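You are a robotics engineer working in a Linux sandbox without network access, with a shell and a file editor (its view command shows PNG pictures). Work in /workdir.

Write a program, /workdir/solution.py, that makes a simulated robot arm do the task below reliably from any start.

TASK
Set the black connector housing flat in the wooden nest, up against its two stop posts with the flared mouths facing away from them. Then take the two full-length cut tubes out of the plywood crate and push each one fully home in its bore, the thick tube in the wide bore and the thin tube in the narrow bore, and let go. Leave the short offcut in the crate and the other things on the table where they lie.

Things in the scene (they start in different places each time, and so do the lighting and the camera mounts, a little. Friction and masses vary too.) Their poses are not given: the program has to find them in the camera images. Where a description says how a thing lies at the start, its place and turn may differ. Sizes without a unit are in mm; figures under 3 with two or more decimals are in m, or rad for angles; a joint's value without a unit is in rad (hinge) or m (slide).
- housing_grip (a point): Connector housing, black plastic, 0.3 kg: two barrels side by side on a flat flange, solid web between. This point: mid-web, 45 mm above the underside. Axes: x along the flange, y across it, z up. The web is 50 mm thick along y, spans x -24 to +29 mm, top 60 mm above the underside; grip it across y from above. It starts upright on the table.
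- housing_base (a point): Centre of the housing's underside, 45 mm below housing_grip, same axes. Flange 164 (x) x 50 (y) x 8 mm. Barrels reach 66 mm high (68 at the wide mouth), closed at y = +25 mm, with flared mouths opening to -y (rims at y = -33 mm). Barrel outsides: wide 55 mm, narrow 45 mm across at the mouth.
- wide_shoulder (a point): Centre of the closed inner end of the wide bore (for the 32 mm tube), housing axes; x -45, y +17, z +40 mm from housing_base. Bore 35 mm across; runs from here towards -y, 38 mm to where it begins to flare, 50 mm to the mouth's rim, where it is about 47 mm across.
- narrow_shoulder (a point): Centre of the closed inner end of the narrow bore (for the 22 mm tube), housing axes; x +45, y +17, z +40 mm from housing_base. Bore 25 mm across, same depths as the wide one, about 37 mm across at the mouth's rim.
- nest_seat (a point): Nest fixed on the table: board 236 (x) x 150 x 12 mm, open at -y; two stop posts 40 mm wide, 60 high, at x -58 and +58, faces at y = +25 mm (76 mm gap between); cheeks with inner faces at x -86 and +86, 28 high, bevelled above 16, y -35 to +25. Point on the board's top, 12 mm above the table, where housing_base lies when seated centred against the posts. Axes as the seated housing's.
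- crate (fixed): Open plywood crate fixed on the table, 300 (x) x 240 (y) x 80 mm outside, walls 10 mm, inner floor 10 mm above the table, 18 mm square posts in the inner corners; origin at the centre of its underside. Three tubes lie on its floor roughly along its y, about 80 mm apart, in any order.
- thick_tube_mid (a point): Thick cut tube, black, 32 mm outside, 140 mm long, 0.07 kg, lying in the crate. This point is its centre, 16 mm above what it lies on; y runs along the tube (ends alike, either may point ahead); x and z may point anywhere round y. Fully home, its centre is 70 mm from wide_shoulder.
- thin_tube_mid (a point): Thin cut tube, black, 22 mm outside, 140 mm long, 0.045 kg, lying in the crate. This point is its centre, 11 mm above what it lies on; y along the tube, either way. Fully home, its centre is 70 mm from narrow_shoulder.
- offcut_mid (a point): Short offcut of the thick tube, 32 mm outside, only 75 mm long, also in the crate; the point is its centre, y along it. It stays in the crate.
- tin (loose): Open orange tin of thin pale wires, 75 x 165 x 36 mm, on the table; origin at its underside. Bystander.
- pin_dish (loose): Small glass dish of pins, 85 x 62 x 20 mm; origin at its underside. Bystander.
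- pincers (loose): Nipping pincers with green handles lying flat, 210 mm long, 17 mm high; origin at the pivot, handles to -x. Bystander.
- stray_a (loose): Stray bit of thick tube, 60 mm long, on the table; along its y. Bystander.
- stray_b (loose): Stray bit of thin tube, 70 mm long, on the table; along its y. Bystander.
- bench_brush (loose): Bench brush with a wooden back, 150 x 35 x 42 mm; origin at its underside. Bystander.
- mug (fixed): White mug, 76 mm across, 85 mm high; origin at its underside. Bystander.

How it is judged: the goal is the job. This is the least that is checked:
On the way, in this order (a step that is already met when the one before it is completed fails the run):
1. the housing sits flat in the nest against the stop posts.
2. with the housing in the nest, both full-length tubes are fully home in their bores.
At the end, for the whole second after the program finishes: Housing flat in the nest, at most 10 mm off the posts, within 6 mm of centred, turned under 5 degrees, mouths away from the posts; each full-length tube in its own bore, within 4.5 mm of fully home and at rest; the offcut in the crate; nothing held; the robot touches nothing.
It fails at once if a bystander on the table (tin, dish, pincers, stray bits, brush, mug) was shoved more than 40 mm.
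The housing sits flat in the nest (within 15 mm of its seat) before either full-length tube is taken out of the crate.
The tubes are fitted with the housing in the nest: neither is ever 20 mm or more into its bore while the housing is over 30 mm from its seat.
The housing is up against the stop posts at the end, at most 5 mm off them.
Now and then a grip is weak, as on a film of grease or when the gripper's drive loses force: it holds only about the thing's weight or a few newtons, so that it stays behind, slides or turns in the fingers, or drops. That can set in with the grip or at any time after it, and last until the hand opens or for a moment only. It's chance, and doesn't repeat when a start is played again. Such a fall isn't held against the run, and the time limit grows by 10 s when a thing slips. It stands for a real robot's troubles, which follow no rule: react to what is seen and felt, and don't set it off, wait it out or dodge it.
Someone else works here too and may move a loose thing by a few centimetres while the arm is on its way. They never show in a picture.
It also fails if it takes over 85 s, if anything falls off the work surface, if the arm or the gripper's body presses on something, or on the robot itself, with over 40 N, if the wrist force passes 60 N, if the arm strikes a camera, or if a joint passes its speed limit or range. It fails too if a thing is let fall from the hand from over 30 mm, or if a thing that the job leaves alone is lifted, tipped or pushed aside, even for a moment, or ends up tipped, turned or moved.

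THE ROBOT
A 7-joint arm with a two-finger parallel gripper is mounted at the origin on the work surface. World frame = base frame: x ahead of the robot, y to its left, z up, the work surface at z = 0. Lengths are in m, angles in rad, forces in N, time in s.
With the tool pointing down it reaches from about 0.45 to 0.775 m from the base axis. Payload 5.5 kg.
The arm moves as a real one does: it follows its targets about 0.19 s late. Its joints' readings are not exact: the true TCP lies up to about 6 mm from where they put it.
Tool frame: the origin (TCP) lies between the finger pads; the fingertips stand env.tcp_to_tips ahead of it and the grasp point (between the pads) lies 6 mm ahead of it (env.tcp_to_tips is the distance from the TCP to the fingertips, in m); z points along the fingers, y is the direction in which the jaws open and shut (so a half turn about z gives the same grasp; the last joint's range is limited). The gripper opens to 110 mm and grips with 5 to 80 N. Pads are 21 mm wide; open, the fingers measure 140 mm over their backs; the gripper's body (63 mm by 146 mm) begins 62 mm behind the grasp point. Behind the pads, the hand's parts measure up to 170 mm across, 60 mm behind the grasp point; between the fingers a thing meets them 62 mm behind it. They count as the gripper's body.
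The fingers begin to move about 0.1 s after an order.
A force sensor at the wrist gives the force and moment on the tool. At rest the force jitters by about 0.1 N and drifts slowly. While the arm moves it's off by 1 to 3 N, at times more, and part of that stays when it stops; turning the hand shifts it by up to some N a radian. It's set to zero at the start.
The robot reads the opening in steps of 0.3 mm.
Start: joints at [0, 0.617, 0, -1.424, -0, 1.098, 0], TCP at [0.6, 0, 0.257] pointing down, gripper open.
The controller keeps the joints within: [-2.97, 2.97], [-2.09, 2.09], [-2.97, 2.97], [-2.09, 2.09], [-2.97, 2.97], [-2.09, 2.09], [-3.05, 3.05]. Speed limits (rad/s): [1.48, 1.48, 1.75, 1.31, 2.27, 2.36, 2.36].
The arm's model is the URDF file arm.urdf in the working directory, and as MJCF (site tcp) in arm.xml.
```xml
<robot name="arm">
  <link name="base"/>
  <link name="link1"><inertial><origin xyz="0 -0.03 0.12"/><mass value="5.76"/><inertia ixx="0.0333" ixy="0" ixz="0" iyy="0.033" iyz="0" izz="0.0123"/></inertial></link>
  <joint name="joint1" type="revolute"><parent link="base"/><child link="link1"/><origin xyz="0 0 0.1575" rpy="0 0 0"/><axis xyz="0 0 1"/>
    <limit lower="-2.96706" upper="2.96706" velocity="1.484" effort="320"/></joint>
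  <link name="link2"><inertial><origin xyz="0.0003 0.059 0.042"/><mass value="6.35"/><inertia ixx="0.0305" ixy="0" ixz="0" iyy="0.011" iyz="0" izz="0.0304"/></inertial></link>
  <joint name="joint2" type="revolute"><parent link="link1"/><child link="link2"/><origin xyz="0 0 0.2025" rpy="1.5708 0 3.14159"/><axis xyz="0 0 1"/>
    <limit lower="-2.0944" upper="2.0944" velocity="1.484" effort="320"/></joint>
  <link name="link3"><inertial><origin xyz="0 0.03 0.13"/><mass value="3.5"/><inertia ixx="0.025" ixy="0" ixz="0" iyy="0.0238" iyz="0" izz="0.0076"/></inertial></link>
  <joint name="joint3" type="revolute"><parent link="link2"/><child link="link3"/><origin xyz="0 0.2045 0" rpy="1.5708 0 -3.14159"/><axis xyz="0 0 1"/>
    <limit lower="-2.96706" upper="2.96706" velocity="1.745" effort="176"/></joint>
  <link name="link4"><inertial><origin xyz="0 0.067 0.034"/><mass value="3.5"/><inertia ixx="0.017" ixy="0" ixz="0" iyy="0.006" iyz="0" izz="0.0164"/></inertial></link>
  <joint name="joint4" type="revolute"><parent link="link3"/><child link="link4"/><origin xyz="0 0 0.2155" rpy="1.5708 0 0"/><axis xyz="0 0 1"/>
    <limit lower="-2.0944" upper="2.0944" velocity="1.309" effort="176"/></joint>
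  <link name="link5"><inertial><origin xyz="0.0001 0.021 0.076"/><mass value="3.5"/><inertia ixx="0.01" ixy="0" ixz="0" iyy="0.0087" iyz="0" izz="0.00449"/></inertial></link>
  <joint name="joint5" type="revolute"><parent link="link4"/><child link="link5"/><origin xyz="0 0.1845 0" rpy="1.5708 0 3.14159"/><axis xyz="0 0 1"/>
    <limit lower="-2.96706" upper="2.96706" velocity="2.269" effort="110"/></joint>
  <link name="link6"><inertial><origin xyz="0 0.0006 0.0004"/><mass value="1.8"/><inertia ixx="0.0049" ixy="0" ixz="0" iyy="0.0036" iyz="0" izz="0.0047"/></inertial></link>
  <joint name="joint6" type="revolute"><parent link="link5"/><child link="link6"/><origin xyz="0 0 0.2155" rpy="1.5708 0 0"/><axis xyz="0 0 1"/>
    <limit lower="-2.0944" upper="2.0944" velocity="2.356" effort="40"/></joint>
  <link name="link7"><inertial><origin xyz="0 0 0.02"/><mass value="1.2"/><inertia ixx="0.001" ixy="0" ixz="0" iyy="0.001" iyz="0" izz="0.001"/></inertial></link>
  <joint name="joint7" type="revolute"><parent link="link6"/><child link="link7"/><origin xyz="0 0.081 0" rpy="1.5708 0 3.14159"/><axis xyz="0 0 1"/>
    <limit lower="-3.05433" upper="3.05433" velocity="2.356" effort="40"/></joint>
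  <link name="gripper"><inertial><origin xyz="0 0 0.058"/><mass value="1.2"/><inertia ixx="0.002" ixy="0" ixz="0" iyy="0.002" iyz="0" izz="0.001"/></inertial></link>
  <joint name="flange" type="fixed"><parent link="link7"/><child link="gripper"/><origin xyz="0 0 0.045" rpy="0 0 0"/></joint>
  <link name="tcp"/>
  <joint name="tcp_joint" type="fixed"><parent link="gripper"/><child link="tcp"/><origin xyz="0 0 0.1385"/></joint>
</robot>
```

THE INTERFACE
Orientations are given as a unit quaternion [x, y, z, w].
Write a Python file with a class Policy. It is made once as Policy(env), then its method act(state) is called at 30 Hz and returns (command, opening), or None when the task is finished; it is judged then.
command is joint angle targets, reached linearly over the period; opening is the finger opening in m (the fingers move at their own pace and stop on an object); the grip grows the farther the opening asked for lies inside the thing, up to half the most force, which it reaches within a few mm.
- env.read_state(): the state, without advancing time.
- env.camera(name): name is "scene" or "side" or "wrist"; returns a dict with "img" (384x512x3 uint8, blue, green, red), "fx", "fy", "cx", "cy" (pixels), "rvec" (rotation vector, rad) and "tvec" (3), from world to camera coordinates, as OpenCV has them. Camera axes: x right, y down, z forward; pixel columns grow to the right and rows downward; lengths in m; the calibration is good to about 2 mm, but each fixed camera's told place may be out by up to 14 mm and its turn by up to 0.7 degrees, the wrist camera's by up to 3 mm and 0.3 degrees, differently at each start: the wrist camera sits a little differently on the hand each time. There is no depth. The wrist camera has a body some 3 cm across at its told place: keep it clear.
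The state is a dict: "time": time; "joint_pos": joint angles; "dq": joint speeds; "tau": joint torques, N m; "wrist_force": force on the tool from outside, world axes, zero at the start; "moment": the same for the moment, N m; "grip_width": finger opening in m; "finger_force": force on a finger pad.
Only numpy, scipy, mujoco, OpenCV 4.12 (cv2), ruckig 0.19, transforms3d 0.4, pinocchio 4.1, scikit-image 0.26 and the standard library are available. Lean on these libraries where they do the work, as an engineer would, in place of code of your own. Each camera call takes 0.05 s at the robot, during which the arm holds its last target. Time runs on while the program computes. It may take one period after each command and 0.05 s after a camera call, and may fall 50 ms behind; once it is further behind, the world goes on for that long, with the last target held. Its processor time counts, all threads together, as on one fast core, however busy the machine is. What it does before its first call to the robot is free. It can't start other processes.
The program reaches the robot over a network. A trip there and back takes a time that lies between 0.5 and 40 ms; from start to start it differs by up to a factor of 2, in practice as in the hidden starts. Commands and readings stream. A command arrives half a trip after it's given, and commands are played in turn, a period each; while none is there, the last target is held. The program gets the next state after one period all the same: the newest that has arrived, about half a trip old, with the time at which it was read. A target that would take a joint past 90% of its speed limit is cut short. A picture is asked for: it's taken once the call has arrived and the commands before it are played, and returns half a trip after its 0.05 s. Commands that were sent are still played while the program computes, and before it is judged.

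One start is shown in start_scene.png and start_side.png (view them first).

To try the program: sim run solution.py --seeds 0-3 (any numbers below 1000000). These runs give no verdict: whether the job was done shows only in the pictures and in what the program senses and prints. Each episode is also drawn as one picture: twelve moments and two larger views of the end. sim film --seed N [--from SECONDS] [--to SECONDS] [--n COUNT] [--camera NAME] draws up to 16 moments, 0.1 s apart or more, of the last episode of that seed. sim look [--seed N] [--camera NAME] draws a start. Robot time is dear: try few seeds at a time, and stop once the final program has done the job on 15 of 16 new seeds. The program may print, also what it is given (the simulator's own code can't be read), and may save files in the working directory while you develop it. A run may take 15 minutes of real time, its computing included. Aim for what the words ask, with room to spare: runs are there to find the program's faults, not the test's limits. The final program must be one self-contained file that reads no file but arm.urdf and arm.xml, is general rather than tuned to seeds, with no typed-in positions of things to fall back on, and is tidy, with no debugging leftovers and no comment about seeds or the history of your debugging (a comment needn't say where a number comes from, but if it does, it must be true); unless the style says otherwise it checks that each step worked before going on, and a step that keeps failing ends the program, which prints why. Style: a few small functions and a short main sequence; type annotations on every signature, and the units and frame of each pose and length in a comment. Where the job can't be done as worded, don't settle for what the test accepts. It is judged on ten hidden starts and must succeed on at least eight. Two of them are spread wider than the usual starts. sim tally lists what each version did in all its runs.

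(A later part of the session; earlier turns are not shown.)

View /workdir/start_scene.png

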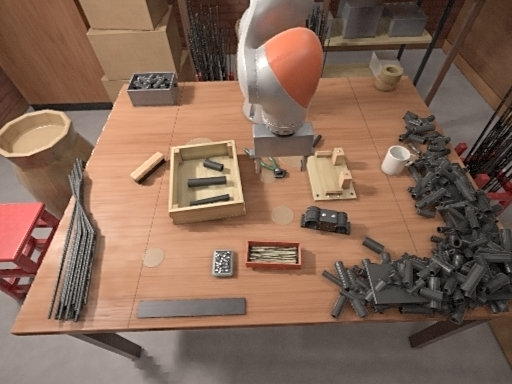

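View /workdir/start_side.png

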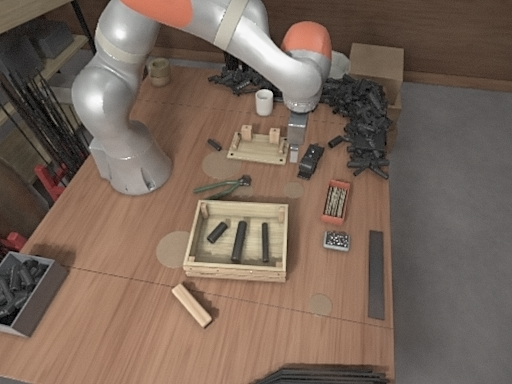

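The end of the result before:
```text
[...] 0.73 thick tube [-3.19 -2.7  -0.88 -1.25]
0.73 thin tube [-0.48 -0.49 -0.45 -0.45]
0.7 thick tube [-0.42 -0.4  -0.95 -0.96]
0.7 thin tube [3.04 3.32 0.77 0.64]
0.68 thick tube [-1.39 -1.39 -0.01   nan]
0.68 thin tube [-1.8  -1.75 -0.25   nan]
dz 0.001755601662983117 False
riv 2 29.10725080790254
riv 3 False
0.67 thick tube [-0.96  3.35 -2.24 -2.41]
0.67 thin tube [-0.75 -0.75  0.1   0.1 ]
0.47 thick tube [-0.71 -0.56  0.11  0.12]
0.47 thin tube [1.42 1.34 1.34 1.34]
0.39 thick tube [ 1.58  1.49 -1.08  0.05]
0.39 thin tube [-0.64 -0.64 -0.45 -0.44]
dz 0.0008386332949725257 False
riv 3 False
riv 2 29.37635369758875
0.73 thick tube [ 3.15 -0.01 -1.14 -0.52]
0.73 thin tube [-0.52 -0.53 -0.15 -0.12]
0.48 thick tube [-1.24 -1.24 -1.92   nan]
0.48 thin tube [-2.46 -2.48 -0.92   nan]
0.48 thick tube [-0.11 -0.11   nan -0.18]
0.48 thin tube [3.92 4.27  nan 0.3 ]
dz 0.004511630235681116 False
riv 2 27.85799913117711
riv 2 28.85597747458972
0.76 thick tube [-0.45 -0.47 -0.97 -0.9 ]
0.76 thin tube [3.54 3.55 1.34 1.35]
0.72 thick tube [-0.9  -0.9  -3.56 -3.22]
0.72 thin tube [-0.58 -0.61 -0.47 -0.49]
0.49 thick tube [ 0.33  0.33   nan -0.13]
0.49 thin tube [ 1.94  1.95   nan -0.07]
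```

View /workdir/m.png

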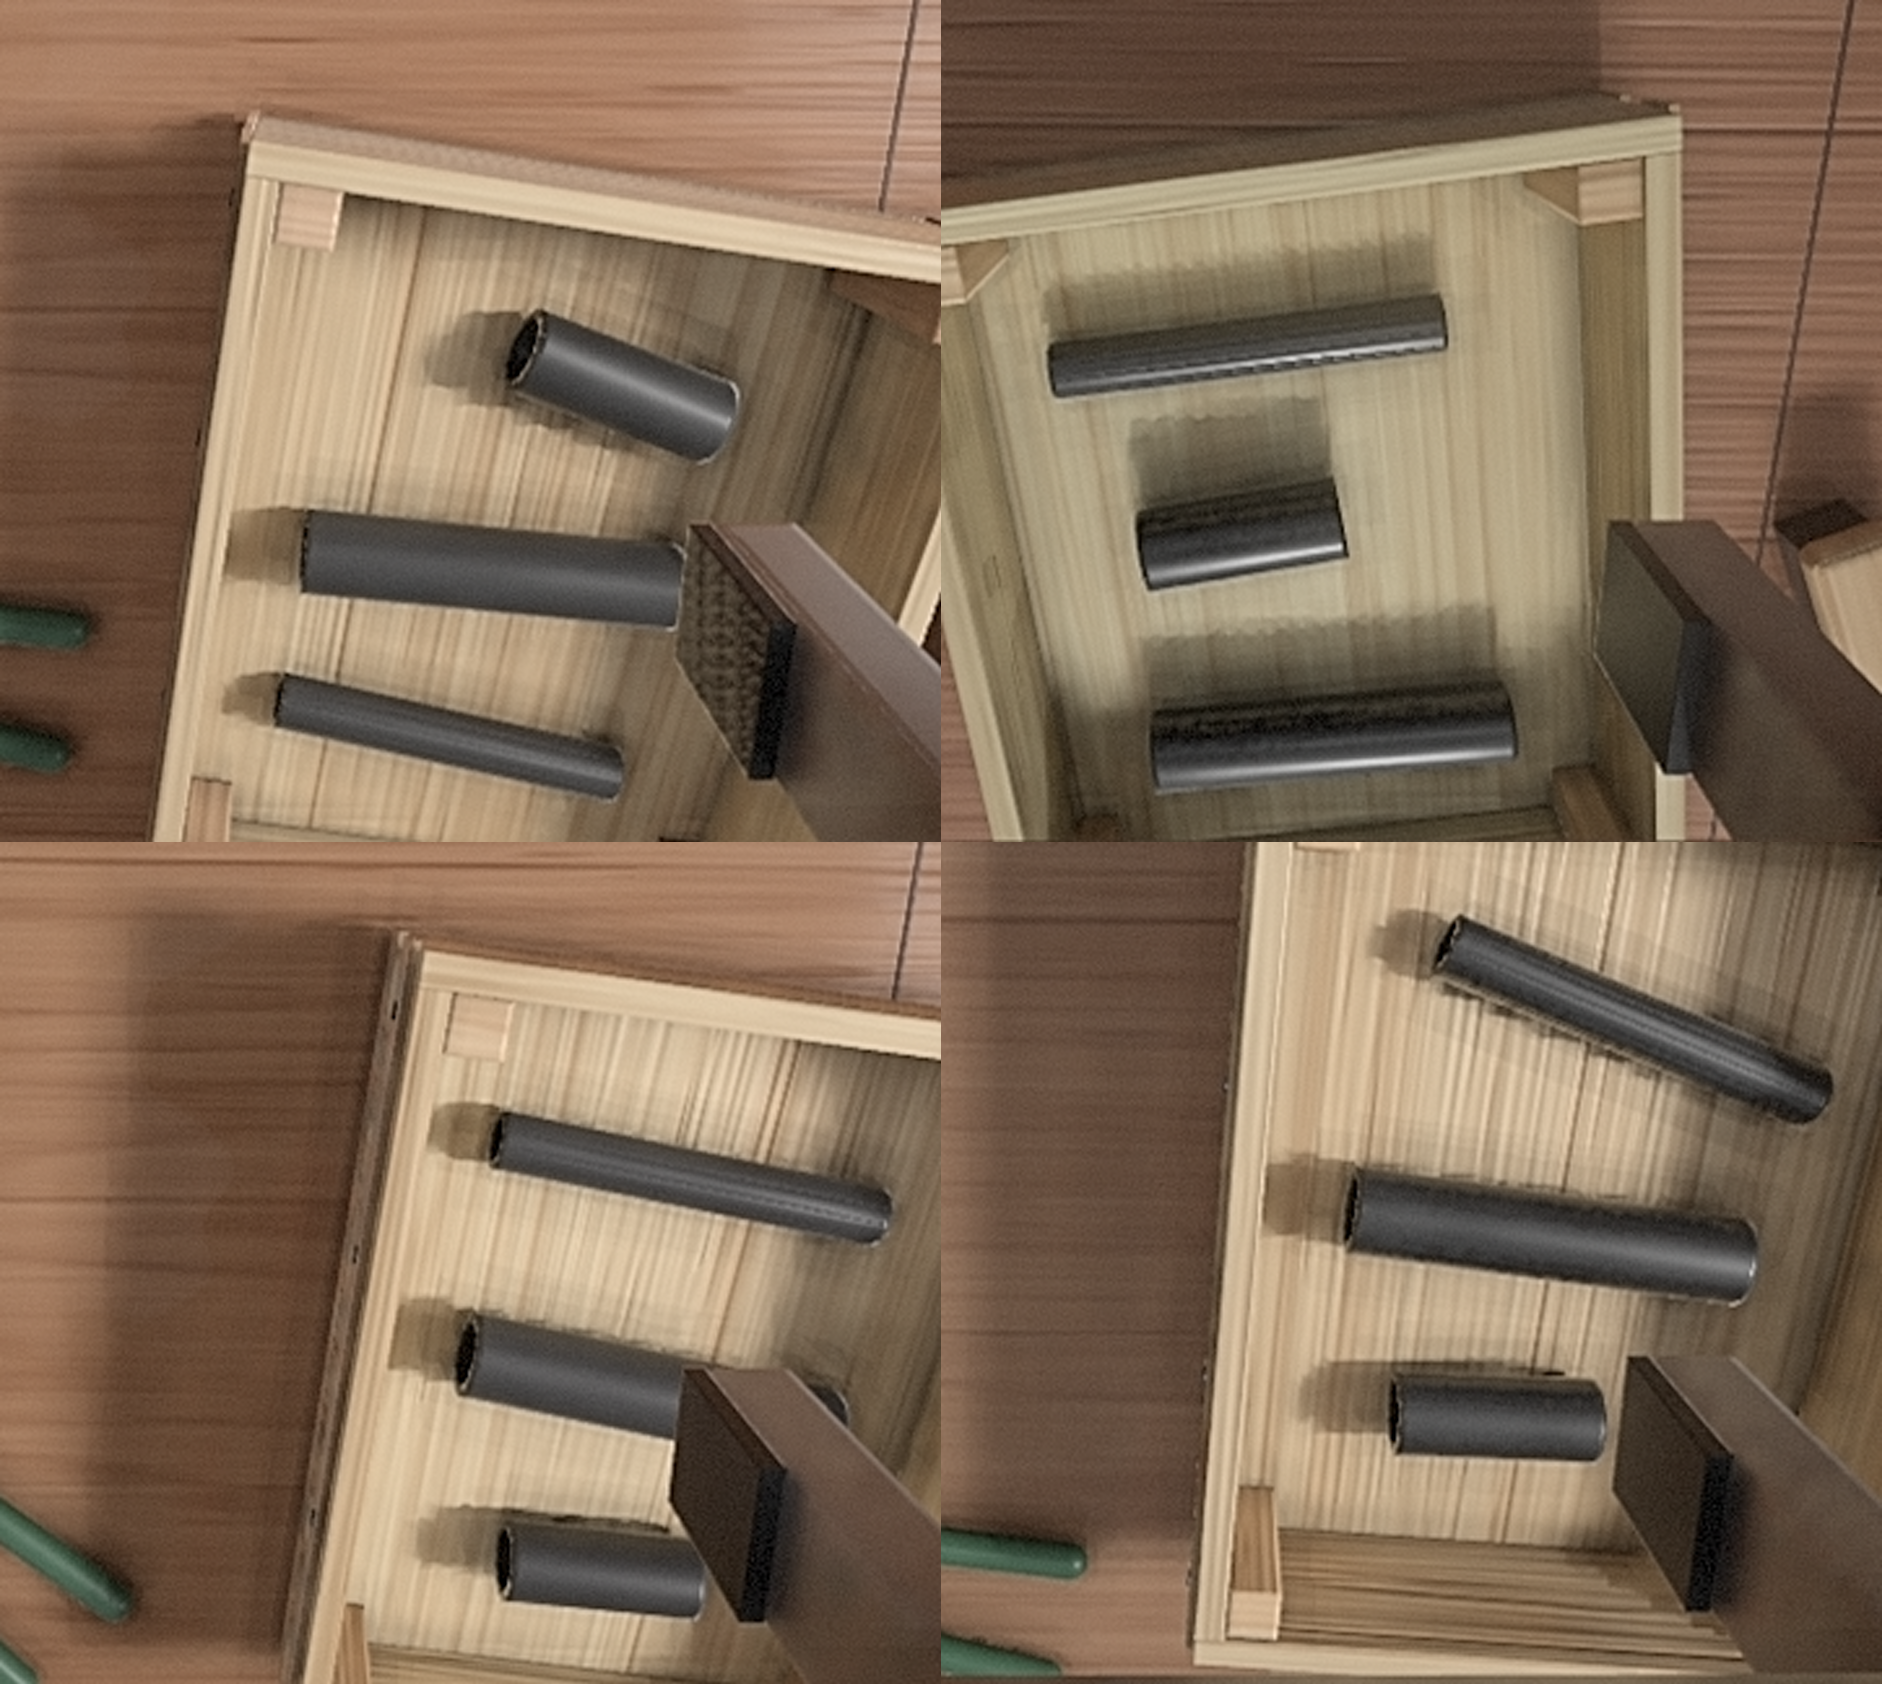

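```bash
cd /workdir; cat > edit1.py <<'E'
s=open('work.py').read()
def rep(a,b):
    global s
    assert s.count(a)==1,(s.count(a),a);s=s.replace(a,b)
def between(a,b,new):
    global s
    i=s.index(a);j=s.index(b,i) if b else len(s);s=s[:i]+new+s[j:]
rep('''        return [barrel(0, 0, (-70, self.radius / MM), (70, self.radius / MM))]''','''        """The tube as it shows in pictures, which is about half a mm inside its stated size."""
        return [barrel(0, 0, (-69.6, self.radius / MM - 0.6), (69.6, self.radius / MM - 0.6))]''')
between("# Convex parts of the housing","BOARD_TOP,",'''# Convex parts of the housing as it shows in pictures (housing frame): flange, web, two barrels, two flares.
HOUSING = [box((-81.6, 81.6), (-24.5, 24.5), (0, 7.5)), box((-24, 29), (-24.5, 24.5), (8, 58.5)),
           barrel(-45, 40, (-21, 24.5), (24.6, 24.5)), barrel(45, 40, (-21, 19.3), (24.6, 19.3)),
           barrel(-45, 40, (-32.6, 27), (-21, 22)), barrel(45, 40, (-32.6, 22), (-21, 17))]
# Bright rivets on the web (housing frame) and screws in the nest (nest frame), measured in wrist pictures.
RIVETS = box((-12.1, 17.05), (0,), (60.3,))
RIVET_DISCS = [rivet + 0.005 * np.array([(np.cos(a), np.sin(a), 0) for a in np.arange(0, 6.2, 0.25)]) for rivet in RIVETS]
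SCREWS = np.vstack([box((-100, 100), (-64, 60), (1,)), box((-106, 106), (-23, 13), (1,)), box((-58, 58), (39,), (61,))])
# Points on the crate's walls (crate frame) and on the nest's cheeks and posts (nest frame).
WALLS = np.vstack([box((-150, -140, 140, 150), range(-120, 121, 5), (0,)), box(range(-150, 151, 5), (-120, -110, 110, 120), (0,)),
                   box((-122, 122), (-92, 92), (0,))])
UPRIGHTS = np.vstack([box((-100, -86, 86, 100), range(-35, 26, 5), (0,)), box(range(-78, 79, 6), (25, 53), (0,))])
''')
between("def round_spots","def survey",'''def round_spots(view: View, mask: Array, smallest: float, largest: float) -> Array:
    """Centres (n, 2; px) of the unhidden, roughly round blobs whose diameter (px) lies in the range."""
    _, labels, stats, centres = cv2.connectedComponentsWithStats(mask.astype(np.uint8), connectivity=4)
    short, long, area = stats[:, 2:4].min(axis=1), stats[:, 2:4].max(axis=1), stats[:, 4]
    keep = (short >= smallest) & (long <= largest) & (short > 0.65 * long) & (area > 0.55 * short * long)
    keep[labels[cv2.erode(view.clear, np.ones((3, 3)), borderValue=0) == 0]] = False
    return centres[keep]


''')
rep("round_spots((view.warm < 0.55 * wood) & (view.clear > 0), 4, 30)","round_spots(view, view.warm < 0.55 * wood, 4, 30)")
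rep("    return crate, nest\n","    return crate @ pose(z=-CRATE_TOP), nest\n")
between("def rivet_spots","def calibrate_mount",'''def see_crate(view: View, rough: Array) -> Array:
    """The crate's pose, refined from the outer edge of its rim."""
    table = -np.clip(cv2.GaussianBlur(view.yellow, (0, 0), 1.5), 0, 1) * 4
    crate, share = fit_outline(view, rough, [box((-150, 150), (-120, 120), (0, 80))], (0.03, 0.03, 0.001, 0.15, 1e-5, 1e-5),
                               [(table, window) for window in (36, 24, 12, 6, 3)])
    return crate if share > 0.4 else rough


def fit_housing(view: View, guess: Array, slack: Sequence[float]) -> tuple[Array, float]:
    """The housing's pose near guess and the share of its outline found; slack as in fit_outline."""
    passes = [(view.warm, 10), (view.bright, 5), (view.bright, 3), (view.bright, 2)]
    return fit_outline(view, guess, HOUSING, slack, passes, RIVET_DISCS)


def see_housing(view: View, nest: Array) -> Array | None:
    """The upright housing's pose: its rivets place it, its outline tells which way it faces and if it leans."""
    ground = cv2.medianBlur(view.green.astype(np.uint8), 71)
    spots = round_spots(view, (view.green > 1.3 * ground + 5) & (view.warm < 0.4), 8, 55)
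    fits, eye = [(None, 0.5)], view.camera[2, 3]
    for pair in map(np.array, itertools.permutations(spots, 2)):
        spacing = norm(np.diff(view.on_plane(pair, 0), axis=0))
        z = eye * (1 - norm(RIVETS[1] - RIVETS[0]) / spacing) - RIVETS[0, 2]
        if not -0.015 < z < 0.05:
            continue
        z = next((floor for floor in (nest[2, 3], nest[2, 3] - BOARD_TOP) if abs(z - floor) < 0.004), z)
        a, b = view.on_plane(pair, z + RIVETS[0, 2])
        flat = pose(*(a + b) / 2, np.arctan2(*(b - a)[1::-1])) @ pose(*-RIVETS.mean(axis=0))
        fitted, share = fit_housing(view, flat, (0.005, 0.005, 0.004, 0.03, 0.08, 0.08))
        fits.append((flat if norm(coords(fitted)[4:]) < 0.07 else fitted, share))
    return max(fits, key=lambda fit: fit[1])[0]


def fit_tube(view: View, tube: Tube, guess: Array, slack: Sequence[float]) -> tuple[Array, float]:
    """The tube's pose near guess and the share of its outline found; slack as in fit_outline."""
    passes = [(view.warm, 14), (view.warm, 7), (view.bright, 4), (view.bright, 3), (view.bright, 2)]
    return fit_outline(view, guess, tube.parts, slack, passes)


def dark_run(view: View, frame: Array, sense: int) -> float:
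    """How far (m) an unbroken black stretch is seen to run from the frame's origin along its y, sense +1 or -1."""
    pixels = view.project(apply(frame, box((0,), sense * np.arange(160), (0,))))
    black = (sample(view.warm, pixels) < 0.4) & (sample(view.clear, pixels) > 0.5)
    return MM * np.argmin(np.r_[black, False])


''')
between("def see_lying_tube","# ---------------------------------------------------------------- robot",'''def see_lying_tube(view: View, near: Array, half: float, site: Site) -> Array | None:
    """Pose of a full-length tube, thick or thin, lying within half (m) of near (world x, y)."""
    for place, score in find_rectangles([(view, view.dark)], site.floor(near) + 0.014, near, half, (0.140, 0.027), 4):
        place = place @ QUARTER
        length = dark_run(view, place, 1) + dark_run(view, place, -1)
        if score < 0.3 or not 0.120 < length < 0.185:
            continue
        on_floor = pose(z=site.floor(place[:2, 3]) - place[2, 3]) @ place
        for slack in ((0.005, 0.005, 0.0003, 0.05, 1e-5, 0.003), (0.008, 0.008, 0.01, 0.05, 1e-5, 0.15)):
            found, share = max((fit_tube(view, tube, pose(z=tube.radius) @ on_floor, slack) for tube in site.loose),
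                               key=lambda fit: fit[1])
            if share > 0.55:
                return found
    return None


def free_grasp(view: View, lying: Array, centred: Array, site: Site) -> Array:
    """The hand pose near centred (over the lying tube's middle) that leaves the open fingers most room."""
    others = (view.dark > 0.7).astype(np.uint8) * view.clear
    view.paint(others, lying, TUBES[0].parts, 0, 6)
    pixels = np.argwhere(cv2.erode(others, np.ones((3, 3))))[::3, ::-1]
    points = apply(inv(centred), np.vstack([view.on_plane(pixels, lying[2, 3]), site.obstacles()]))

    def room(shift: Array) -> float:
        beyond = np.abs(points - shift)[:, :2] - (0.0105, site.tube_opening / 2 + FINGER_THICKNESS)
        return np.min(np.max(beyond, axis=1))

    shifts = box((0, -10, 10, -20, 20, -30, -40), (0, -3, 3), (0,))
    best = max(shifts, key=lambda shift: min(room(shift), 0.005) - 0.05 * abs(shift[0]) - 0.4 * abs(shift[1]))
    print("room", room(shifts[0]) * 1000, best * 1000, room(best) * 1000)
    return centred @ pose(*best)


''')
rep('''# ---------------------------------------------------------------- vision
''','''@dataclass
class Site:
    """What is known of the workplace; poses in the world frame as the arm's joint readings have it."""
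    crate: Array
    nest: Array
    housing: Array
    loose: list[Tube]  # the tubes still to be fitted

    @property
    def tube_opening(self) -> float:
        """Finger opening (m) that fits round any loose tube."""
        return 2 * (max(tube.radius for tube in self.loose) + FINGER_GAP)

    def floor(self, place: Array) -> float:
        """Height (m) of the highest flat surface within a finger's reach of a place (world x, y)."""
        table = self.nest[2, 3] - BOARD_TOP
        if np.all(np.abs(apply(inv(self.nest), np.r_[place, 0])[:2]) < (0.160, 0.120)):
            return table + BOARD_TOP
        return table + CRATE_FLOOR * np.all(np.abs(apply(inv(self.crate), np.r_[place, 0])[:2]) < (0.150, 0.120))

    def fitted_parts(self) -> list[Array]:
        """Convex parts (housing frame) of the housing and the tubes in it."""
        return HOUSING + [apply(tube.at_bore(0), tube.parts[0]) for tube in TUBES if tube not in self.loose]

    def obstacles(self) -> Array:
        """World points (n, 3) on things that the fingers must keep off when they take a tube."""
        fitted = [apply(tube.at_bore(0), box((-16, 16), range(-70, 71, 5), (0,))) for tube in TUBES if tube not in self.loose]
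        return np.vstack([apply(self.crate, WALLS), apply(self.nest, UPRIGHTS),
                          apply(self.housing, np.vstack([*HOUSING, *fitted]))])


# ---------------------------------------------------------------- vision
''')
rep("# ---------------------------------------------------------------- vision\n\nclass","# ---------------------------------------------------------------- vision\n\nclass")
rep("REACH = (0.43, 0.78)  # m from the base axis, tool pointing down\n",'''REACH = (0.43, 0.78)  # m from the base axis, tool pointing down
OVER_ALL = 0.125  # hand height (m) at which the fingers, or a level tube in them, clear everything
DOWN = np.array([0, 0, -1.0])
QUARTER = pose(yaw=np.pi / 2)  # turns the hand's x, and so the camera, towards a frame's +y
WEB_GRIP = pose(0.0025, 0, 0.040)  # the hand in the housing frame, up to a half turn
TRIES = 5
''')
between("    def close_on","    def open_to",'''    def close_on(self, widths: Sequence[float]) -> Steps:
        """Grip hard; returns the index of the width (m) that the fingers stopped on, or None."""
        self.opening = min(widths) - 0.010
        yield from self.wait(0.45)
        misses = np.abs(np.array(widths) - self.state["grip_width"])
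        if misses.min() > 0.003:
            return None
        self.held_width = self.state["grip_width"]
        return int(misses.argmin())

    def ease(self, force: float) -> Steps:
        """Slacken the grip to about force (N), so that the pads slide before the stiff arm can overload anything."""
        self.opening = self.state["grip_width"] - force / self.GRIP_STIFFNESS
        yield from self.wait(0.27)
        self.opening += np.clip((self.state["finger_force"] - force) / self.GRIP_STIFFNESS, -0.0003, 0.0003)

''')
rep("    LEAD = 0.08","    GRIP_STIFFNESS = 36e3  # N of pad force per m that the asked opening lies inside the thing\n    LEAD = 0.08")
between("DOWN = np.array([0, 0, -1.0])\nQUARTER = pose(yaw=np.pi / 2)  # turns the hand's x, and so the camera, towards a frame's +y\nWEB_GRIP = pose(0.0025, 0, 0.040)  # the hand in the housing frame, up to a half turn\nOVER_ALL","class Policy",open('job.txt').read())
open('work.py','w').write(s)
E
cat > job.txt <<'E'
def find_nest(robot: Robot, rough: Array) -> Steps:
    """The nest's pose, from a wide look and then a close one."""
    place = handy(rough @ QUARTER)
    for z in (0.21, 0.28):
        nest = see_nest((yield from robot.look_from(place @ pose(-0.02), z)))
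        if nest is not None:
            close = see_nest((yield from robot.look_from(nest @ QUARTER @ pose(-0.03), 0.15)))
            return nest if close is None else close
    raise Failed("cannot make out the nest's screws")


def black_shapes(views: Sequence[View], size: tuple[float, float], z: float, skip: Array | None = None) -> list[Array]:
    """Rough poses of the black shapes in the fixed cameras that are most like a rectangle at height z."""
    ahead = np.array([np.mean(REACH), 0])
    return [place for place, _ in find_rectangles([(view, view.dark) for view in views], z, ahead, 0.5, size, 3, skip)]


def find_housing(robot: Robot, site: Site, places: Sequence[Array]) -> Steps:
    """Locate the housing from above the first of the places (poses) that shows it."""
    for place in places:
        for z in (0.19, 0.26):
            seen = see_housing((yield from robot.look_from(handy(place), z)), site.nest)
            if seen is not None:
                site.housing = seen
                return
    raise Failed("cannot see the housing standing upright")


def is_seated(site: Site) -> bool:
    """Whether the housing stands flat between the cheeks and against the posts."""
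    return bool(np.all(np.abs(coords(inv(site.nest) @ site.housing)) < (0.0055, 0.003, 0.005, 0.04, 0.07, 0.07)))


def pick_housing(robot: Robot, site: Site) -> Steps:
    """Grip the web and lift a little; returns the housing's pose in the hand frame, or None."""
    grip = min(WEB_GRIP, WEB_GRIP @ pose(yaw=np.pi),
               key=lambda option: max(abs(wrist_angle(frame @ option)) for frame in (site.housing, site.nest)))
    robot.opening = 0.068
    for z in (OVER_ALL, None, None, None):
        aimed = level(site.housing @ grip)
        yield from robot.move(pose(z=0.055 if z is None else 0.075) @ aimed)
        seen = see_housing((yield from robot.look()), site.nest)
        if seen is None:
            return None
        site.housing, grasp = seen, level(seen @ grip)
        if norm((grasp - aimed)[:2, 3]) < 0.006:
            break
    yield from robot.move(pose(z=0.045) @ grasp)
    if not (yield from robot.move(grasp, 0.1, 8)) or (yield from robot.close_on([0.050])) is None:
        return None
    yield from robot.move(pose(z=0.015) @ grasp, 0.1)
    return (yield from check_housing_held(robot, inv(grasp) @ site.housing))


def check_housing_held(robot: Robot, expected: Array) -> Steps:
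    """The housing's pose in the hand frame, or None if it has slipped far from the expected one."""
    view = yield from robot.look()
    seen, share = fit_housing(view, robot.hand @ expected, (0.004, 0.001, 0.004, 0.01, 0.06, 0.01))
    slip = coords(inv(robot.hand @ expected) @ seen)
    print("held", round(share, 2), slip * 1000)
    if robot.dropped or share < 0.5 or abs(slip[2]) > 0.008:
        return None
    return expected if norm(slip[:3]) < 0.002 else expected @ pose(*slip)


def carry_height(start: Array, end: Array, site: Site) -> float:
    """Height (m) for the housing's underside between two hand poses: low, unless crate or posts are near."""
    footprint = box(range(-86, 87, 12), (-33, 33), (0,))
    swept = np.vstack([apply(between(start, end, share), footprint) for share in np.linspace(0, 1, 20)])
    near_crate = np.all(np.abs(apply(inv(site.crate), swept)[:, :2]) < (0.175, 0.145), axis=1)
    near_posts = np.all(np.abs(apply(inv(site.nest @ pose(y=0.039)), swept)[:, :2]) < (0.085, 0.019), axis=1)
    return site.nest[2, 3] + (0.088 if near_crate.any() or near_posts.any() else 0.050)


def place_housing(robot: Robot, site: Site, held: Array) -> Steps:
    """Carry the housing (held: its pose in the hand frame) to the nest, set it down and slide it to the posts.

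    Returns False if it was lost or slipped on the way.
    """
    front = level(site.nest @ pose(y=-0.016) @ inv(held))
    front[2, 3] = carry_height(robot.hand, front, site) - held[2, 3]
    if not ((yield from robot.rise(front[2, 3], 0.25)) and (yield from robot.move(front, 0.25))):
        return False
    held = yield from check_housing_held(robot, held)
    if held is None:
        return False
    yield from robot.ease(16)
    down = level(site.nest @ pose(y=-0.003) @ inv(held))
    if not ((yield from robot.move(pose(z=0.036) @ down)) and (yield from robot.move(pose(z=0.005) @ down, 0.08, 8))):
        return False
    touched = yield from robot.press(DOWN, 0.008, 0.015, 7)
    print("touch", touched, coords(inv(down) @ robot.hand) * 1000)
    yield from robot.ease(4)
    touched = yield from robot.press(site.nest[:3, 1], 0.007, 0.004, 8)
    print("posts", touched, coords(inv(down) @ robot.hand) * 1000)
    return True


def set_down(robot: Robot, site: Site, lowest: float) -> Steps:
    """Lower what is still in the fingers until it rests, the hand staying lowest (m) above the surface."""
    if robot.held_width and not robot.dropped:
        yield from robot.ease(12)
        yield from robot.press(DOWN, robot.hand[2, 3] - site.floor(robot.hand[:2, 3]) - lowest, 0.06, 7)


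def seat_housing(robot: Robot, site: Site, places: Sequence[Array]) -> Steps:
    """Bring the housing from one of the places (poses) into the nest."""
    yield from find_housing(robot, site, places)
    for _ in range(TRIES):
        held = yield from pick_housing(robot, site)
        if held is None or not (yield from place_housing(robot, site, held)):
            print("the housing was missed or has slipped")
            yield from set_down(robot, site, 0.035)
        yield from robot.open_to(0.068)
        yield from robot.rise(OVER_ALL)
        seen = see_housing((yield from robot.look()), site.nest)
        if seen is None:
            yield from find_housing(robot, site, [robot.hand, site.housing, site.nest])
        else:
            site.housing = seen
        print("seat", coords(inv(site.nest) @ site.housing) * 1000)
        if is_seated(site):
            return
    raise Failed("the housing would not seat in the nest")


def find_tube(robot: Robot, site: Site, places: Sequence[Array]) -> Steps:
    """A loose tube's pose, seen from above the first of the places (poses, y along the tube) that shows one."""
    robot.opening = 0.110
    for place in places:
        view = yield from robot.look_from(handy(place @ QUARTER, robot.joints[6]) @ pose(-0.01), 0.26)
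        if place is site.crate:
            site.crate = see_crate(view, site.crate)
            print("crate", coords(inv(place) @ site.crate) * 1000)
        view.ignore(site.housing, site.fitted_parts())
        lying = see_lying_tube(view, place[:2, 3], 0.2, site)
        if lying is not None:
            return lying
    return None


def pick_tube(robot: Robot, site: Site, lying: Array) -> Steps:
    """Grip the lying tube and lift it clear; returns which it is and its pose in the hand frame, or None."""
    robot.opening = site.tube_opening
    for _ in range(TRIES):
        view = yield from robot.look_from(handy(lying @ QUARTER, robot.joints[6]), OVER_ALL)
        view.ignore(site.housing, site.fitted_parts())
        aimed, lying = lying, see_lying_tube(view, lying[:2, 3], 0.1, site)
        if lying is None:
            return None
        print("lying", coords(lying) * 1000)
        if norm((lying - aimed)[:2, 3]) < 0.006:
            break
    centred = level(handy(lying @ QUARTER, robot.joints[6]))
    centred[2, 3] = max(site.floor(lying[:2, 3]) + TIP_DEPTH + 0.004, lying[2, 3] - 0.002)
    grasp = free_grasp(view, lying, centred, site)
    yield from robot.move(pose(z=OVER_ALL - 0.01 - grasp[2, 3]) @ grasp)
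    if not (yield from robot.move(grasp, 0.2, 8)):
        return None
    which = yield from robot.close_on([2 * tube.radius for tube in site.loose])
    if which is None or not (yield from robot.rise(OVER_ALL, 0.3)):
        return None
    tube = site.loose[which]
    along, _, above = (inv(grasp) @ lying)[:3, 3]
    held = yield from check_tube_held(robot, tube, pose(along, 0, above, -np.pi / 2))
    return None if held is None else (tube, held)


def check_tube_held(robot: Robot, tube: Tube, expected: Array) -> Steps:
    """The tube's pose in the hand frame (its +y leading), or None if it is no longer near the expected one."""
    view = yield from robot.look()
    seen, share = fit_tube(view, tube, robot.hand @ expected, (0.001, 0.005, 0.003, 0.01, 1e-5, 0.1))
    held = inv(robot.hand) @ seen
    print("held", tube.name, round(share, 2), coords(expected) * 1000, coords(held) * 1000, robot.state["grip_width"])
    return held if share > 0.5 and not robot.dropped else None


def push_home(robot: Robot, site: Site, tube: Tube, held: Array) -> Steps:
    """Push the held tube along its bore until it stops, or until the fingers near the mouth's rim."""
    home = apply(inv(site.housing), (site.nest @ tube.at_bore(-0.003) @ inv(held))[:3, 3])[1]
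    start = apply(inv(site.housing), robot.hand[:3, 3])[1]
    travel = min(home, -0.033 - 0.0105 - 0.003) - start
    stopped = yield from robot.press(site.housing[:3, 1], travel, 0.03, 12, 0.0004)
    print("insert", stopped, coords(inv(site.housing @ tube.at_bore(0)) @ robot.hand @ held) * 1000)


def insert_tube(robot: Robot, site: Site, tube: Tube, held: Array) -> Steps:
    """Carry the tube (held: its pose in the hand frame) to its bore and push it in; False if lost on the way."""
    def hand_for(gap: float, raised: bool = False) -> Array:
        hand = site.housing @ tube.at_bore(gap) @ inv(held)
        return pose(z=OVER_ALL - hand[2, 3]) @ level(hand) if raised else hand

    if not (yield from robot.move(hand_for(0.025, raised=True), 0.4)):
        return False
    view = yield from robot.look()
    view.ignore(robot.hand @ held, tube.parts)
    seen = see_housing(view, site.nest)
    print("housing", None if seen is None else coords(inv(site.nest) @ seen) * 1000)
    site.housing = site.housing if seen is None else level(seen)
    yield from robot.move(hand_for(0.064, raised=True))
    yield from robot.ease(16)
    for _ in range(2):
        if not (yield from robot.move(hand_for(0.062), 0.25, 10)):
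            return False
        before, held = held, (yield from check_tube_held(robot, tube, held))
        if held is None:
            return False
        if norm(((held - before) @ [0, 0.070, 0, 1])) < 0.003:
            break
    yield from robot.move(hand_for(0.054))
    yield from push_home(robot, site, tube, held)
    return not robot.dropped


def check_bore(robot: Robot, site: Site, tube: Tube) -> Steps:
    """The tube's pose if it is in its bore, else None."""
    view = yield from robot.look_from(site.housing @ pose(tube.bore_x / 2, -0.070) @ QUARTER, 0.16)
    seen = see_housing(view, site.nest)
    site.housing = site.housing if seen is None else level(seen)
    gap = dark_run(view, site.housing @ pose(tube.bore_x, -0.040, 0.035 + tube.radius), -1) - 0.083
    view.ignore(site.housing, HOUSING)
    sagging = site.housing @ tube.at_bore(gap) @ pose(z=-0.003, roll=0.06)
    found, share = fit_tube(view, tube, sagging, (0.002, 0.003, 0.002, 0.03, 1e-5, 0.03))
    print("bore", round(share, 2), round(gap * 1000), coords(inv(site.housing @ tube.at_bore(0)) @ found) * 1000,
          None if seen is None else coords(inv(site.nest) @ seen) * 1000)
    return found if share > 0.6 and -0.006 < gap < 0.035 else None


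def finish_tube(robot: Robot, site: Site, tube: Tube) -> Steps:
    """See that the tube is home, gripping and pushing it again if not; False if it is not in its bore at all."""
    for _ in range(TRIES):
        found = yield from check_bore(robot, site, tube)
        if found is None:
            return False
        if (inv(site.nest @ tube.at_bore(0)) @ found)[1, 3] > -0.0025:
            return True
        print(f"the {tube.name} is not home yet")
        grasp = level(found @ pose(y=-0.012) @ QUARTER)
        yield from robot.move(pose(z=0.060) @ grasp)
        if (yield from robot.move(grasp, 0.1, 8)) and (yield from robot.close_on([2 * tube.radius])) is not None:
            yield from robot.ease(16)
            yield from push_home(robot, site, tube, inv(grasp) @ found)
        yield from robot.open_to(2 * (tube.radius + FINGER_GAP))
        yield from robot.rise(OVER_ALL)
    raise Failed(f"the {tube.name} would not go home")


def fit_next_tube(robot: Robot, site: Site) -> Steps:
    """Take one loose tube and leave it home in its bore."""
    places = [site.crate]
    for _ in range(TRIES):
        lying = yield from find_tube(robot, site, places)
        if lying is None:
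            raise Failed("cannot find a loose tube")
        taken = yield from pick_tube(robot, site, lying)
        inserted = taken is not None and (yield from insert_tube(robot, site, *taken))
        places = [robot.hand @ QUARTER, site.crate]
        if not inserted:
            print("a tube was missed or has slipped")
            yield from set_down(robot, site, TIP_DEPTH + 0.006)
        yield from robot.open_to(site.tube_opening)
        yield from robot.rise(OVER_ALL)
        if taken is not None and (yield from finish_tube(robot, site, taken[0])):
            site.loose.remove(taken[0])
            return
    raise Failed("cannot get a tube into its bore")


def job(robot: Robot) -> Steps:
    """The main sequence."""
    robot.calibrate()
    views = [View(robot.env.camera(name)) for name in ("scene", "side")]
    crate, nest = survey(views)
    housings = black_shapes(views, (0.150, 0.060), 0.040, crate)
    site = Site(crate, (yield from find_nest(robot, nest)), housings[0], list(TUBES))
    print("nest", coords(site.nest) * 1000)
    yield from seat_housing(robot, site, housings)
    while site.loose:
        yield from fit_next_tube(robot, site)
    if not is_seated(site):
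        raise Failed("the housing has left its seat")
    print("done")


E
python edit1.py; python - <<'E'
s=open('/workdir/work.py').read()
a=s.index("        start, end = coords(self.hand), coords(goal)");b=s.index("        path = [self.joints]")
s=s[:a]+"        start = self.hand\n"+s[b:]
s=s.replace("self.solve(pose(*(start + share * (end - start))), path[-1])","self.solve(between(start, goal, share), path[-1])").replace("self.step(pose(*(start + share * (end - start))))","self.step(between(start, goal, share))").replace("norm(end[:3] - start[:3])","norm((goal - start)[:3, 3])")
s=s.replace('''def handy(''','''def between(start: Array, end: Array, share: float) -> Array:
    """The hand pose a share of the way along a straight line, turning the way that the last joint allows."""
    a, b = (np.r_[hand[:3, 3], np.arctan2(hand[1, 3], hand[0, 3]) - wrist_angle(hand), coords(hand)[4:]]
            for hand in (start, end))
    return pose(*(a + share * (b - a)))


def handy(''')
open('/workdir/work.py','w').write(s)
E
./go.sh 0-3
```

```text
seed 0: ran (44.98 s, 0.23 s of it while the program computed)
  peaks (forces smoothed over 0.04 s; joint_speed as a share of its limit): {'wrist_N': 22.69, 'joint_speed': 0.7}
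  printed:
    [  2.6|4] nest [404.3 312.1  15.2  27.1   0.    0. ]
    [  8.9|7] held 0.96 [  0.3  -0.1  -1.    1.4 -16.2  10. ]
    [ 11.1|8] held 0.96 [  0.1  -0.1  -1.2   3.9 -16.6   8.9]
    [ 13.2|8] touch True [-0.1 -0.  -0.4  0.   0.2 -0.1]
    [ 14.2|8] posts True [-0.1  1.  -0.6 -0.4  0.7 -1.1]
    [ 15.4|9] seat [-0.3 -2.3  0.   2.   0.   0. ]
    [ 17.5|10] crate [-4.  -4.   1.5 27.   0.   0. ]
    [ 18.6|11] lying [ 430.3 -296.6   29.1 3032.1    0.     0. ]
    [ 18.6|11] room 26.42791601741116 [0. 0. 0.] 26.42791601741116
    [ 21.1|12] held thick tube 0.96 [    0.      0.     -1.  -1570.8     0.      0. ] [   -0.8    -0.2    -0.2 -1570.4    -0.     19. ] 0.031395
    [ 23.3|13] housing [ 0.  -2.5 -0.  -0.8  0.   0. ]
    [ 25.0|14] held thick tube 0.96 [   -0.8    -0.2    -0.2 -1570.4    -0.     19. ] [   -0.7     0.     -0.8 -1569.8    -0.     13.1] 0.03174
    [ 27.5|14] insert True [-0.   0.7 -0.   0.   0.1 -0.1]
    [ 29.3|15] bore 1.0 -1 [ 0.   0.7 -3.7 -4.6  0.3 64.4] [-0.  -2.4 -0.  -0.4  0.   0. ]
    [ 31.3|16] crate [ 2.2  1.8  1.1 -6.7  0.  -0. ]
    [ 32.4|17] lying [ 351.5 -284.2   24.1 2886.1    0.    -0.1]
    [ 32.4|17] room 26.392063611781953 [0. 0. 0.] 26.392063611781953
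    [ 34.9|18] held thin tube 1.0 [    0.      0.     -6.  -1570.8     0.      0. ] [    0.1    -0.1    -4.4 -1568.4    -0.     43.6] 0.02139
    [ 36.9|19] housing [-0.1 -2.2 -0.   2.1  0.   0. ]
    [ 38.6|20] held thin tube 0.97 [    0.1    -0.1    -4.4 -1568.4    -0.     43.6] [    0.3    -0.     -5.3 -1569.7     0.1    -2. ] 0.021734999999999997
    [ 39.3|21] held thin tube 0.97 [    0.3    -0.     -5.3 -1569.7     0.1    -2. ] [    0.2    -0.1    -5.1 -1569.7     0.1    -3. ] 0.021734999999999997
    [ 41.8|21] insert True [-0.   0.7 -0.  -0.   0.1 -0.1]
    [ 43.6|22] bore 1.0 -2 [ -0.2   1.4  -3.2 -12.7   0.8  60.5] [-0.1 -2.4 -0.   0.7  0.   0. ]
    [ 43.6|22] done
seed 1: ran (42.53 s, 0.24 s of it while the program computed)
  peaks (forces smoothed over 0.04 s; joint_speed as a share of its limit): {'wrist_N': 22.69, 'joint_speed': 0.7}
  printed:
    [  2.5|4] nest [438.2 283.6  15.6  60.8   0.    0. ]
    [  7.7|7] held 0.88 [  0.8  -0.3  -0.9   3.3 -25.5   6.3]
    [ 10.0|8] held 0.95 [  0.6  -0.2  -0.7   4.2 -24.8   6.2]
    [ 12.2|8] touch True [-0.   0.1 -1.3  0.1  0.1  0.1]
    [ 13.2|8] posts True [-0.1  1.4 -1.5 -0.3  0.7 -0.8]
    [ 14.4|9] seat [-0.2 -2.   0.  -0.7  0.   0. ]
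    [ 16.3|10] crate [ -4.    0.1   1.6 -43.9  -0.   -0. ]
    [ 17.4|11] lying [  515.5  -228.     24.6 -3007.9    -0.      0. ]
    [ 17.4|11] room 19.389715270622645 [0. 0. 0.] 19.389715270622645
    [ 19.9|12] held thin tube 0.99 [    0.      0.     -6.  -1570.8     0.      0. ] [   -0.3    -0.1    -5.3 -1569.7    -0.     19.4] 0.02139
    [ 22.0|13] housing [ 0.3 -2.2  0.  -0.5  0.   0. ]
    [ 23.7|14] held thin tube 0.97 [   -0.3    -0.1    -5.3 -1569.7    -0.     19.4] [   -0.3     0.     -6.1 -1569.5    -0.      3. ] 0.021734999999999997
    [ 26.2|14] insert False [-0.  6.  0.  0. -0.  0.]
    [ 28.0|15] bore 1.0 -2 [ -0.    0.6  -3.4 -10.    0.6  59.8] [ 0.4 -2.2  0.  -0.3  0.   0. ]
    [ 29.7|16] crate [-0.8 -1.9  1.1 -4.8 -0.  -0. ]
    [ 30.8|17] lying [  355.7  -262.8    29.5 -3035.5    -0.     -0.1]
    [ 30.8|17] room 19.68275152826824 [0. 0. 0.] 19.68275152826824
    [ 33.3|18] held thick tube 0.97 [    0.      0.     -1.1 -1570.8     0.      0. ] [    0.2    -0.1    -2.1 -1569.8    -0.      7.1] 0.031395
    [ 35.2|19] housing [ 0.4 -2.2  0.   1.6  0.   0. ]
    [ 36.8|20] held thick tube 0.96 [    0.2    -0.1    -2.1 -1569.8    -0.      7.1] [    0.1    -0.     -2.7 -1567.3    -0.      5.7] 0.03174
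    [ 39.4|20] insert True [-0.1  0.6 -0.  -0.1  0.3 -0.2]
    [ 41.2|21] bore 0.92 -1 [ 0.4  0.7 -3.9 -2.6  0.2 63.3] [ 0.4 -2.2  0.   0.3  0.   0. ]
    [ 41.2|21] done
seed 2: ran (39.73 s, 0.18 s of it while the program computed)
  peaks (forces smoothed over 0.04 s; joint_speed as a share of its limit): {'wrist_N': 28.63, 'joint_speed': 0.7}; upsets: ['housing was moved 19 mm at 3.4 s']
  printed:
    [  2.5|4] nest [435.9 189.6  15.3 -63.4   0.    0. ]
    [  8.9|7] held 0.95 [  0.5  -0.1  -0.3   0.1 -16.1   7.1]
    [ 11.3|8] held 0.97 [  0.5  -0.   -0.5   1.2 -20.    5.5]
    [ 13.4|8] touch False [-0.  -0.  -3.2  0.   0.   0. ]
    [ 14.5|8] posts True [ 0.1  1.3 -3.2 -0.3  0.1 -0.5]
    [ 15.8|9] seat [ 0.2 -2.1  0.  -0.9  0.   0. ]
    [ 17.7|10] crate [ 10.6   6.6   1.6 -43.5  -0.    0. ]
    [ 18.8|11] lying [ 437.9 -354.9   29.3 2919.1   -0.    -0.1]
    [ 18.8|11] room 25.0741200450623 [0. 0. 0.] 25.0741200450623
    [ 21.3|12] held thick tube 0.96 [    0.      0.     -1.  -1570.8     0.      0. ] [   -1.     -0.1     0.4 -1571.2     0.     27.5] 0.031395
    [ 23.6|13] housing None
    [ 25.4|14] held thick tube 0.96 [   -1.     -0.1     0.4 -1571.2     0.     27.5] [   -0.6     0.2     0.7 -1571.3     0.     -4.9] 0.03174
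    [ 26.4|14] insert True [ 39.5 -47.3  12.2  -2.2 -62.   -4.3]
    [ 28.1|15] bore 0.22 23 [ -0.5 -22.7  -3.  -12.    0.7  60.5] [ 0.7 -2.1  0.  -2.8  0.   0. ]
    [ 30.1|17] a tube was missed or has slipped
    [ 32.7|19] a tube was missed or has slipped
    [ 35.3|21] a tube was missed or has slipped
    [ 37.8|23] a tube was missed or has slipped
    [ 38.4|23] giving up: cannot get a tube into its bore
seed 3: ran (42.77 s, 0.72 s of it while the program computed)
  peaks (forces smoothed over 0.04 s; joint_speed as a share of its limit): {'wrist_N': 24.5, 'joint_speed': 0.69}; upsets: ['housing was moved 25 mm at 0.7 s']
  printed:
    [  2.4|4] nest [ 561.6  313.5   16.3 -131.8    0.     0. ]
    [  7.3|7] held 0.91 [  0.5  -0.2  -1.8   2.8 -26.6   3.4]
    [  9.0|8] held 0.94 [  0.5  -0.2  -1.9   2.7 -27.4   2.7]
    [ 11.0|8] touch True [-0.1 -0.1  0.4 -0.   0.4 -0.3]
    [ 12.1|8] posts True [-0.1  1.1  0.2 -0.3  1.  -1.5]
    [ 13.3|9] seat [-0.6 -2.4 -0.  -2.   0.   0. ]
    [ 15.4|10] crate [ 8.7  4.   1.5 17.7 -0.   0. ]
    [ 16.4|11] lying [ 498.5 -333.8   30.2 3003.5   -0.     0. ]
    [ 16.4|11] room 20.212475187455873 [0. 0. 0.] 20.212475187455873
    [ 19.0|12] held thick tube 0.92 [    0.      0.     -1.1 -1570.8     0.      0. ] [   -0.8    -0.2    -0.8 -1569.4    -0.      7. ] 0.031395
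    [ 21.1|13] housing [-0.  -2.4 -0.  -0.1  0.   0. ]
    [ 22.8|14] held thick tube 0.96 [   -0.8    -0.2    -0.8 -1569.4    -0.      7. ] [   -0.6    -0.1    -1.2 -1568.7    -0.     -4.4] 0.03174
    [ 25.3|14] insert False [-0.  6.  0.  0. -0.  0.]
    [ 27.0|15] bore 0.97 -2 [ 0.   1.3 -3.6  4.  -0.2 61. ] [-0.  -2.6 -0.   0.6  0.   0. ]
    [ 29.0|16] crate [ 1.3  3.1  1.4 -7.2  0.  -0. ]
    [ 30.1|17] a tube was missed or has slipped
    [ 32.7|19] a tube was missed or has slipped
    [ 35.3|21] a tube was missed or has slipped
    [ 38.2|23] a tube was missed or has slipped
    [ 40.9|25] a tube was missed or has slipped
    [ 41.5|25] giving up: cannot get a tube into its bore
seed 0 drawn, picture: /workdir/pics/film_37_0.png
seed 1 drawn, picture: /workdir/pics/film_37_1.png
seed 2 drawn, picture: /workdir/pics/film_37_2.png
seed 3 drawn, picture: /workdir/pics/film_37_3.png
4 run
```

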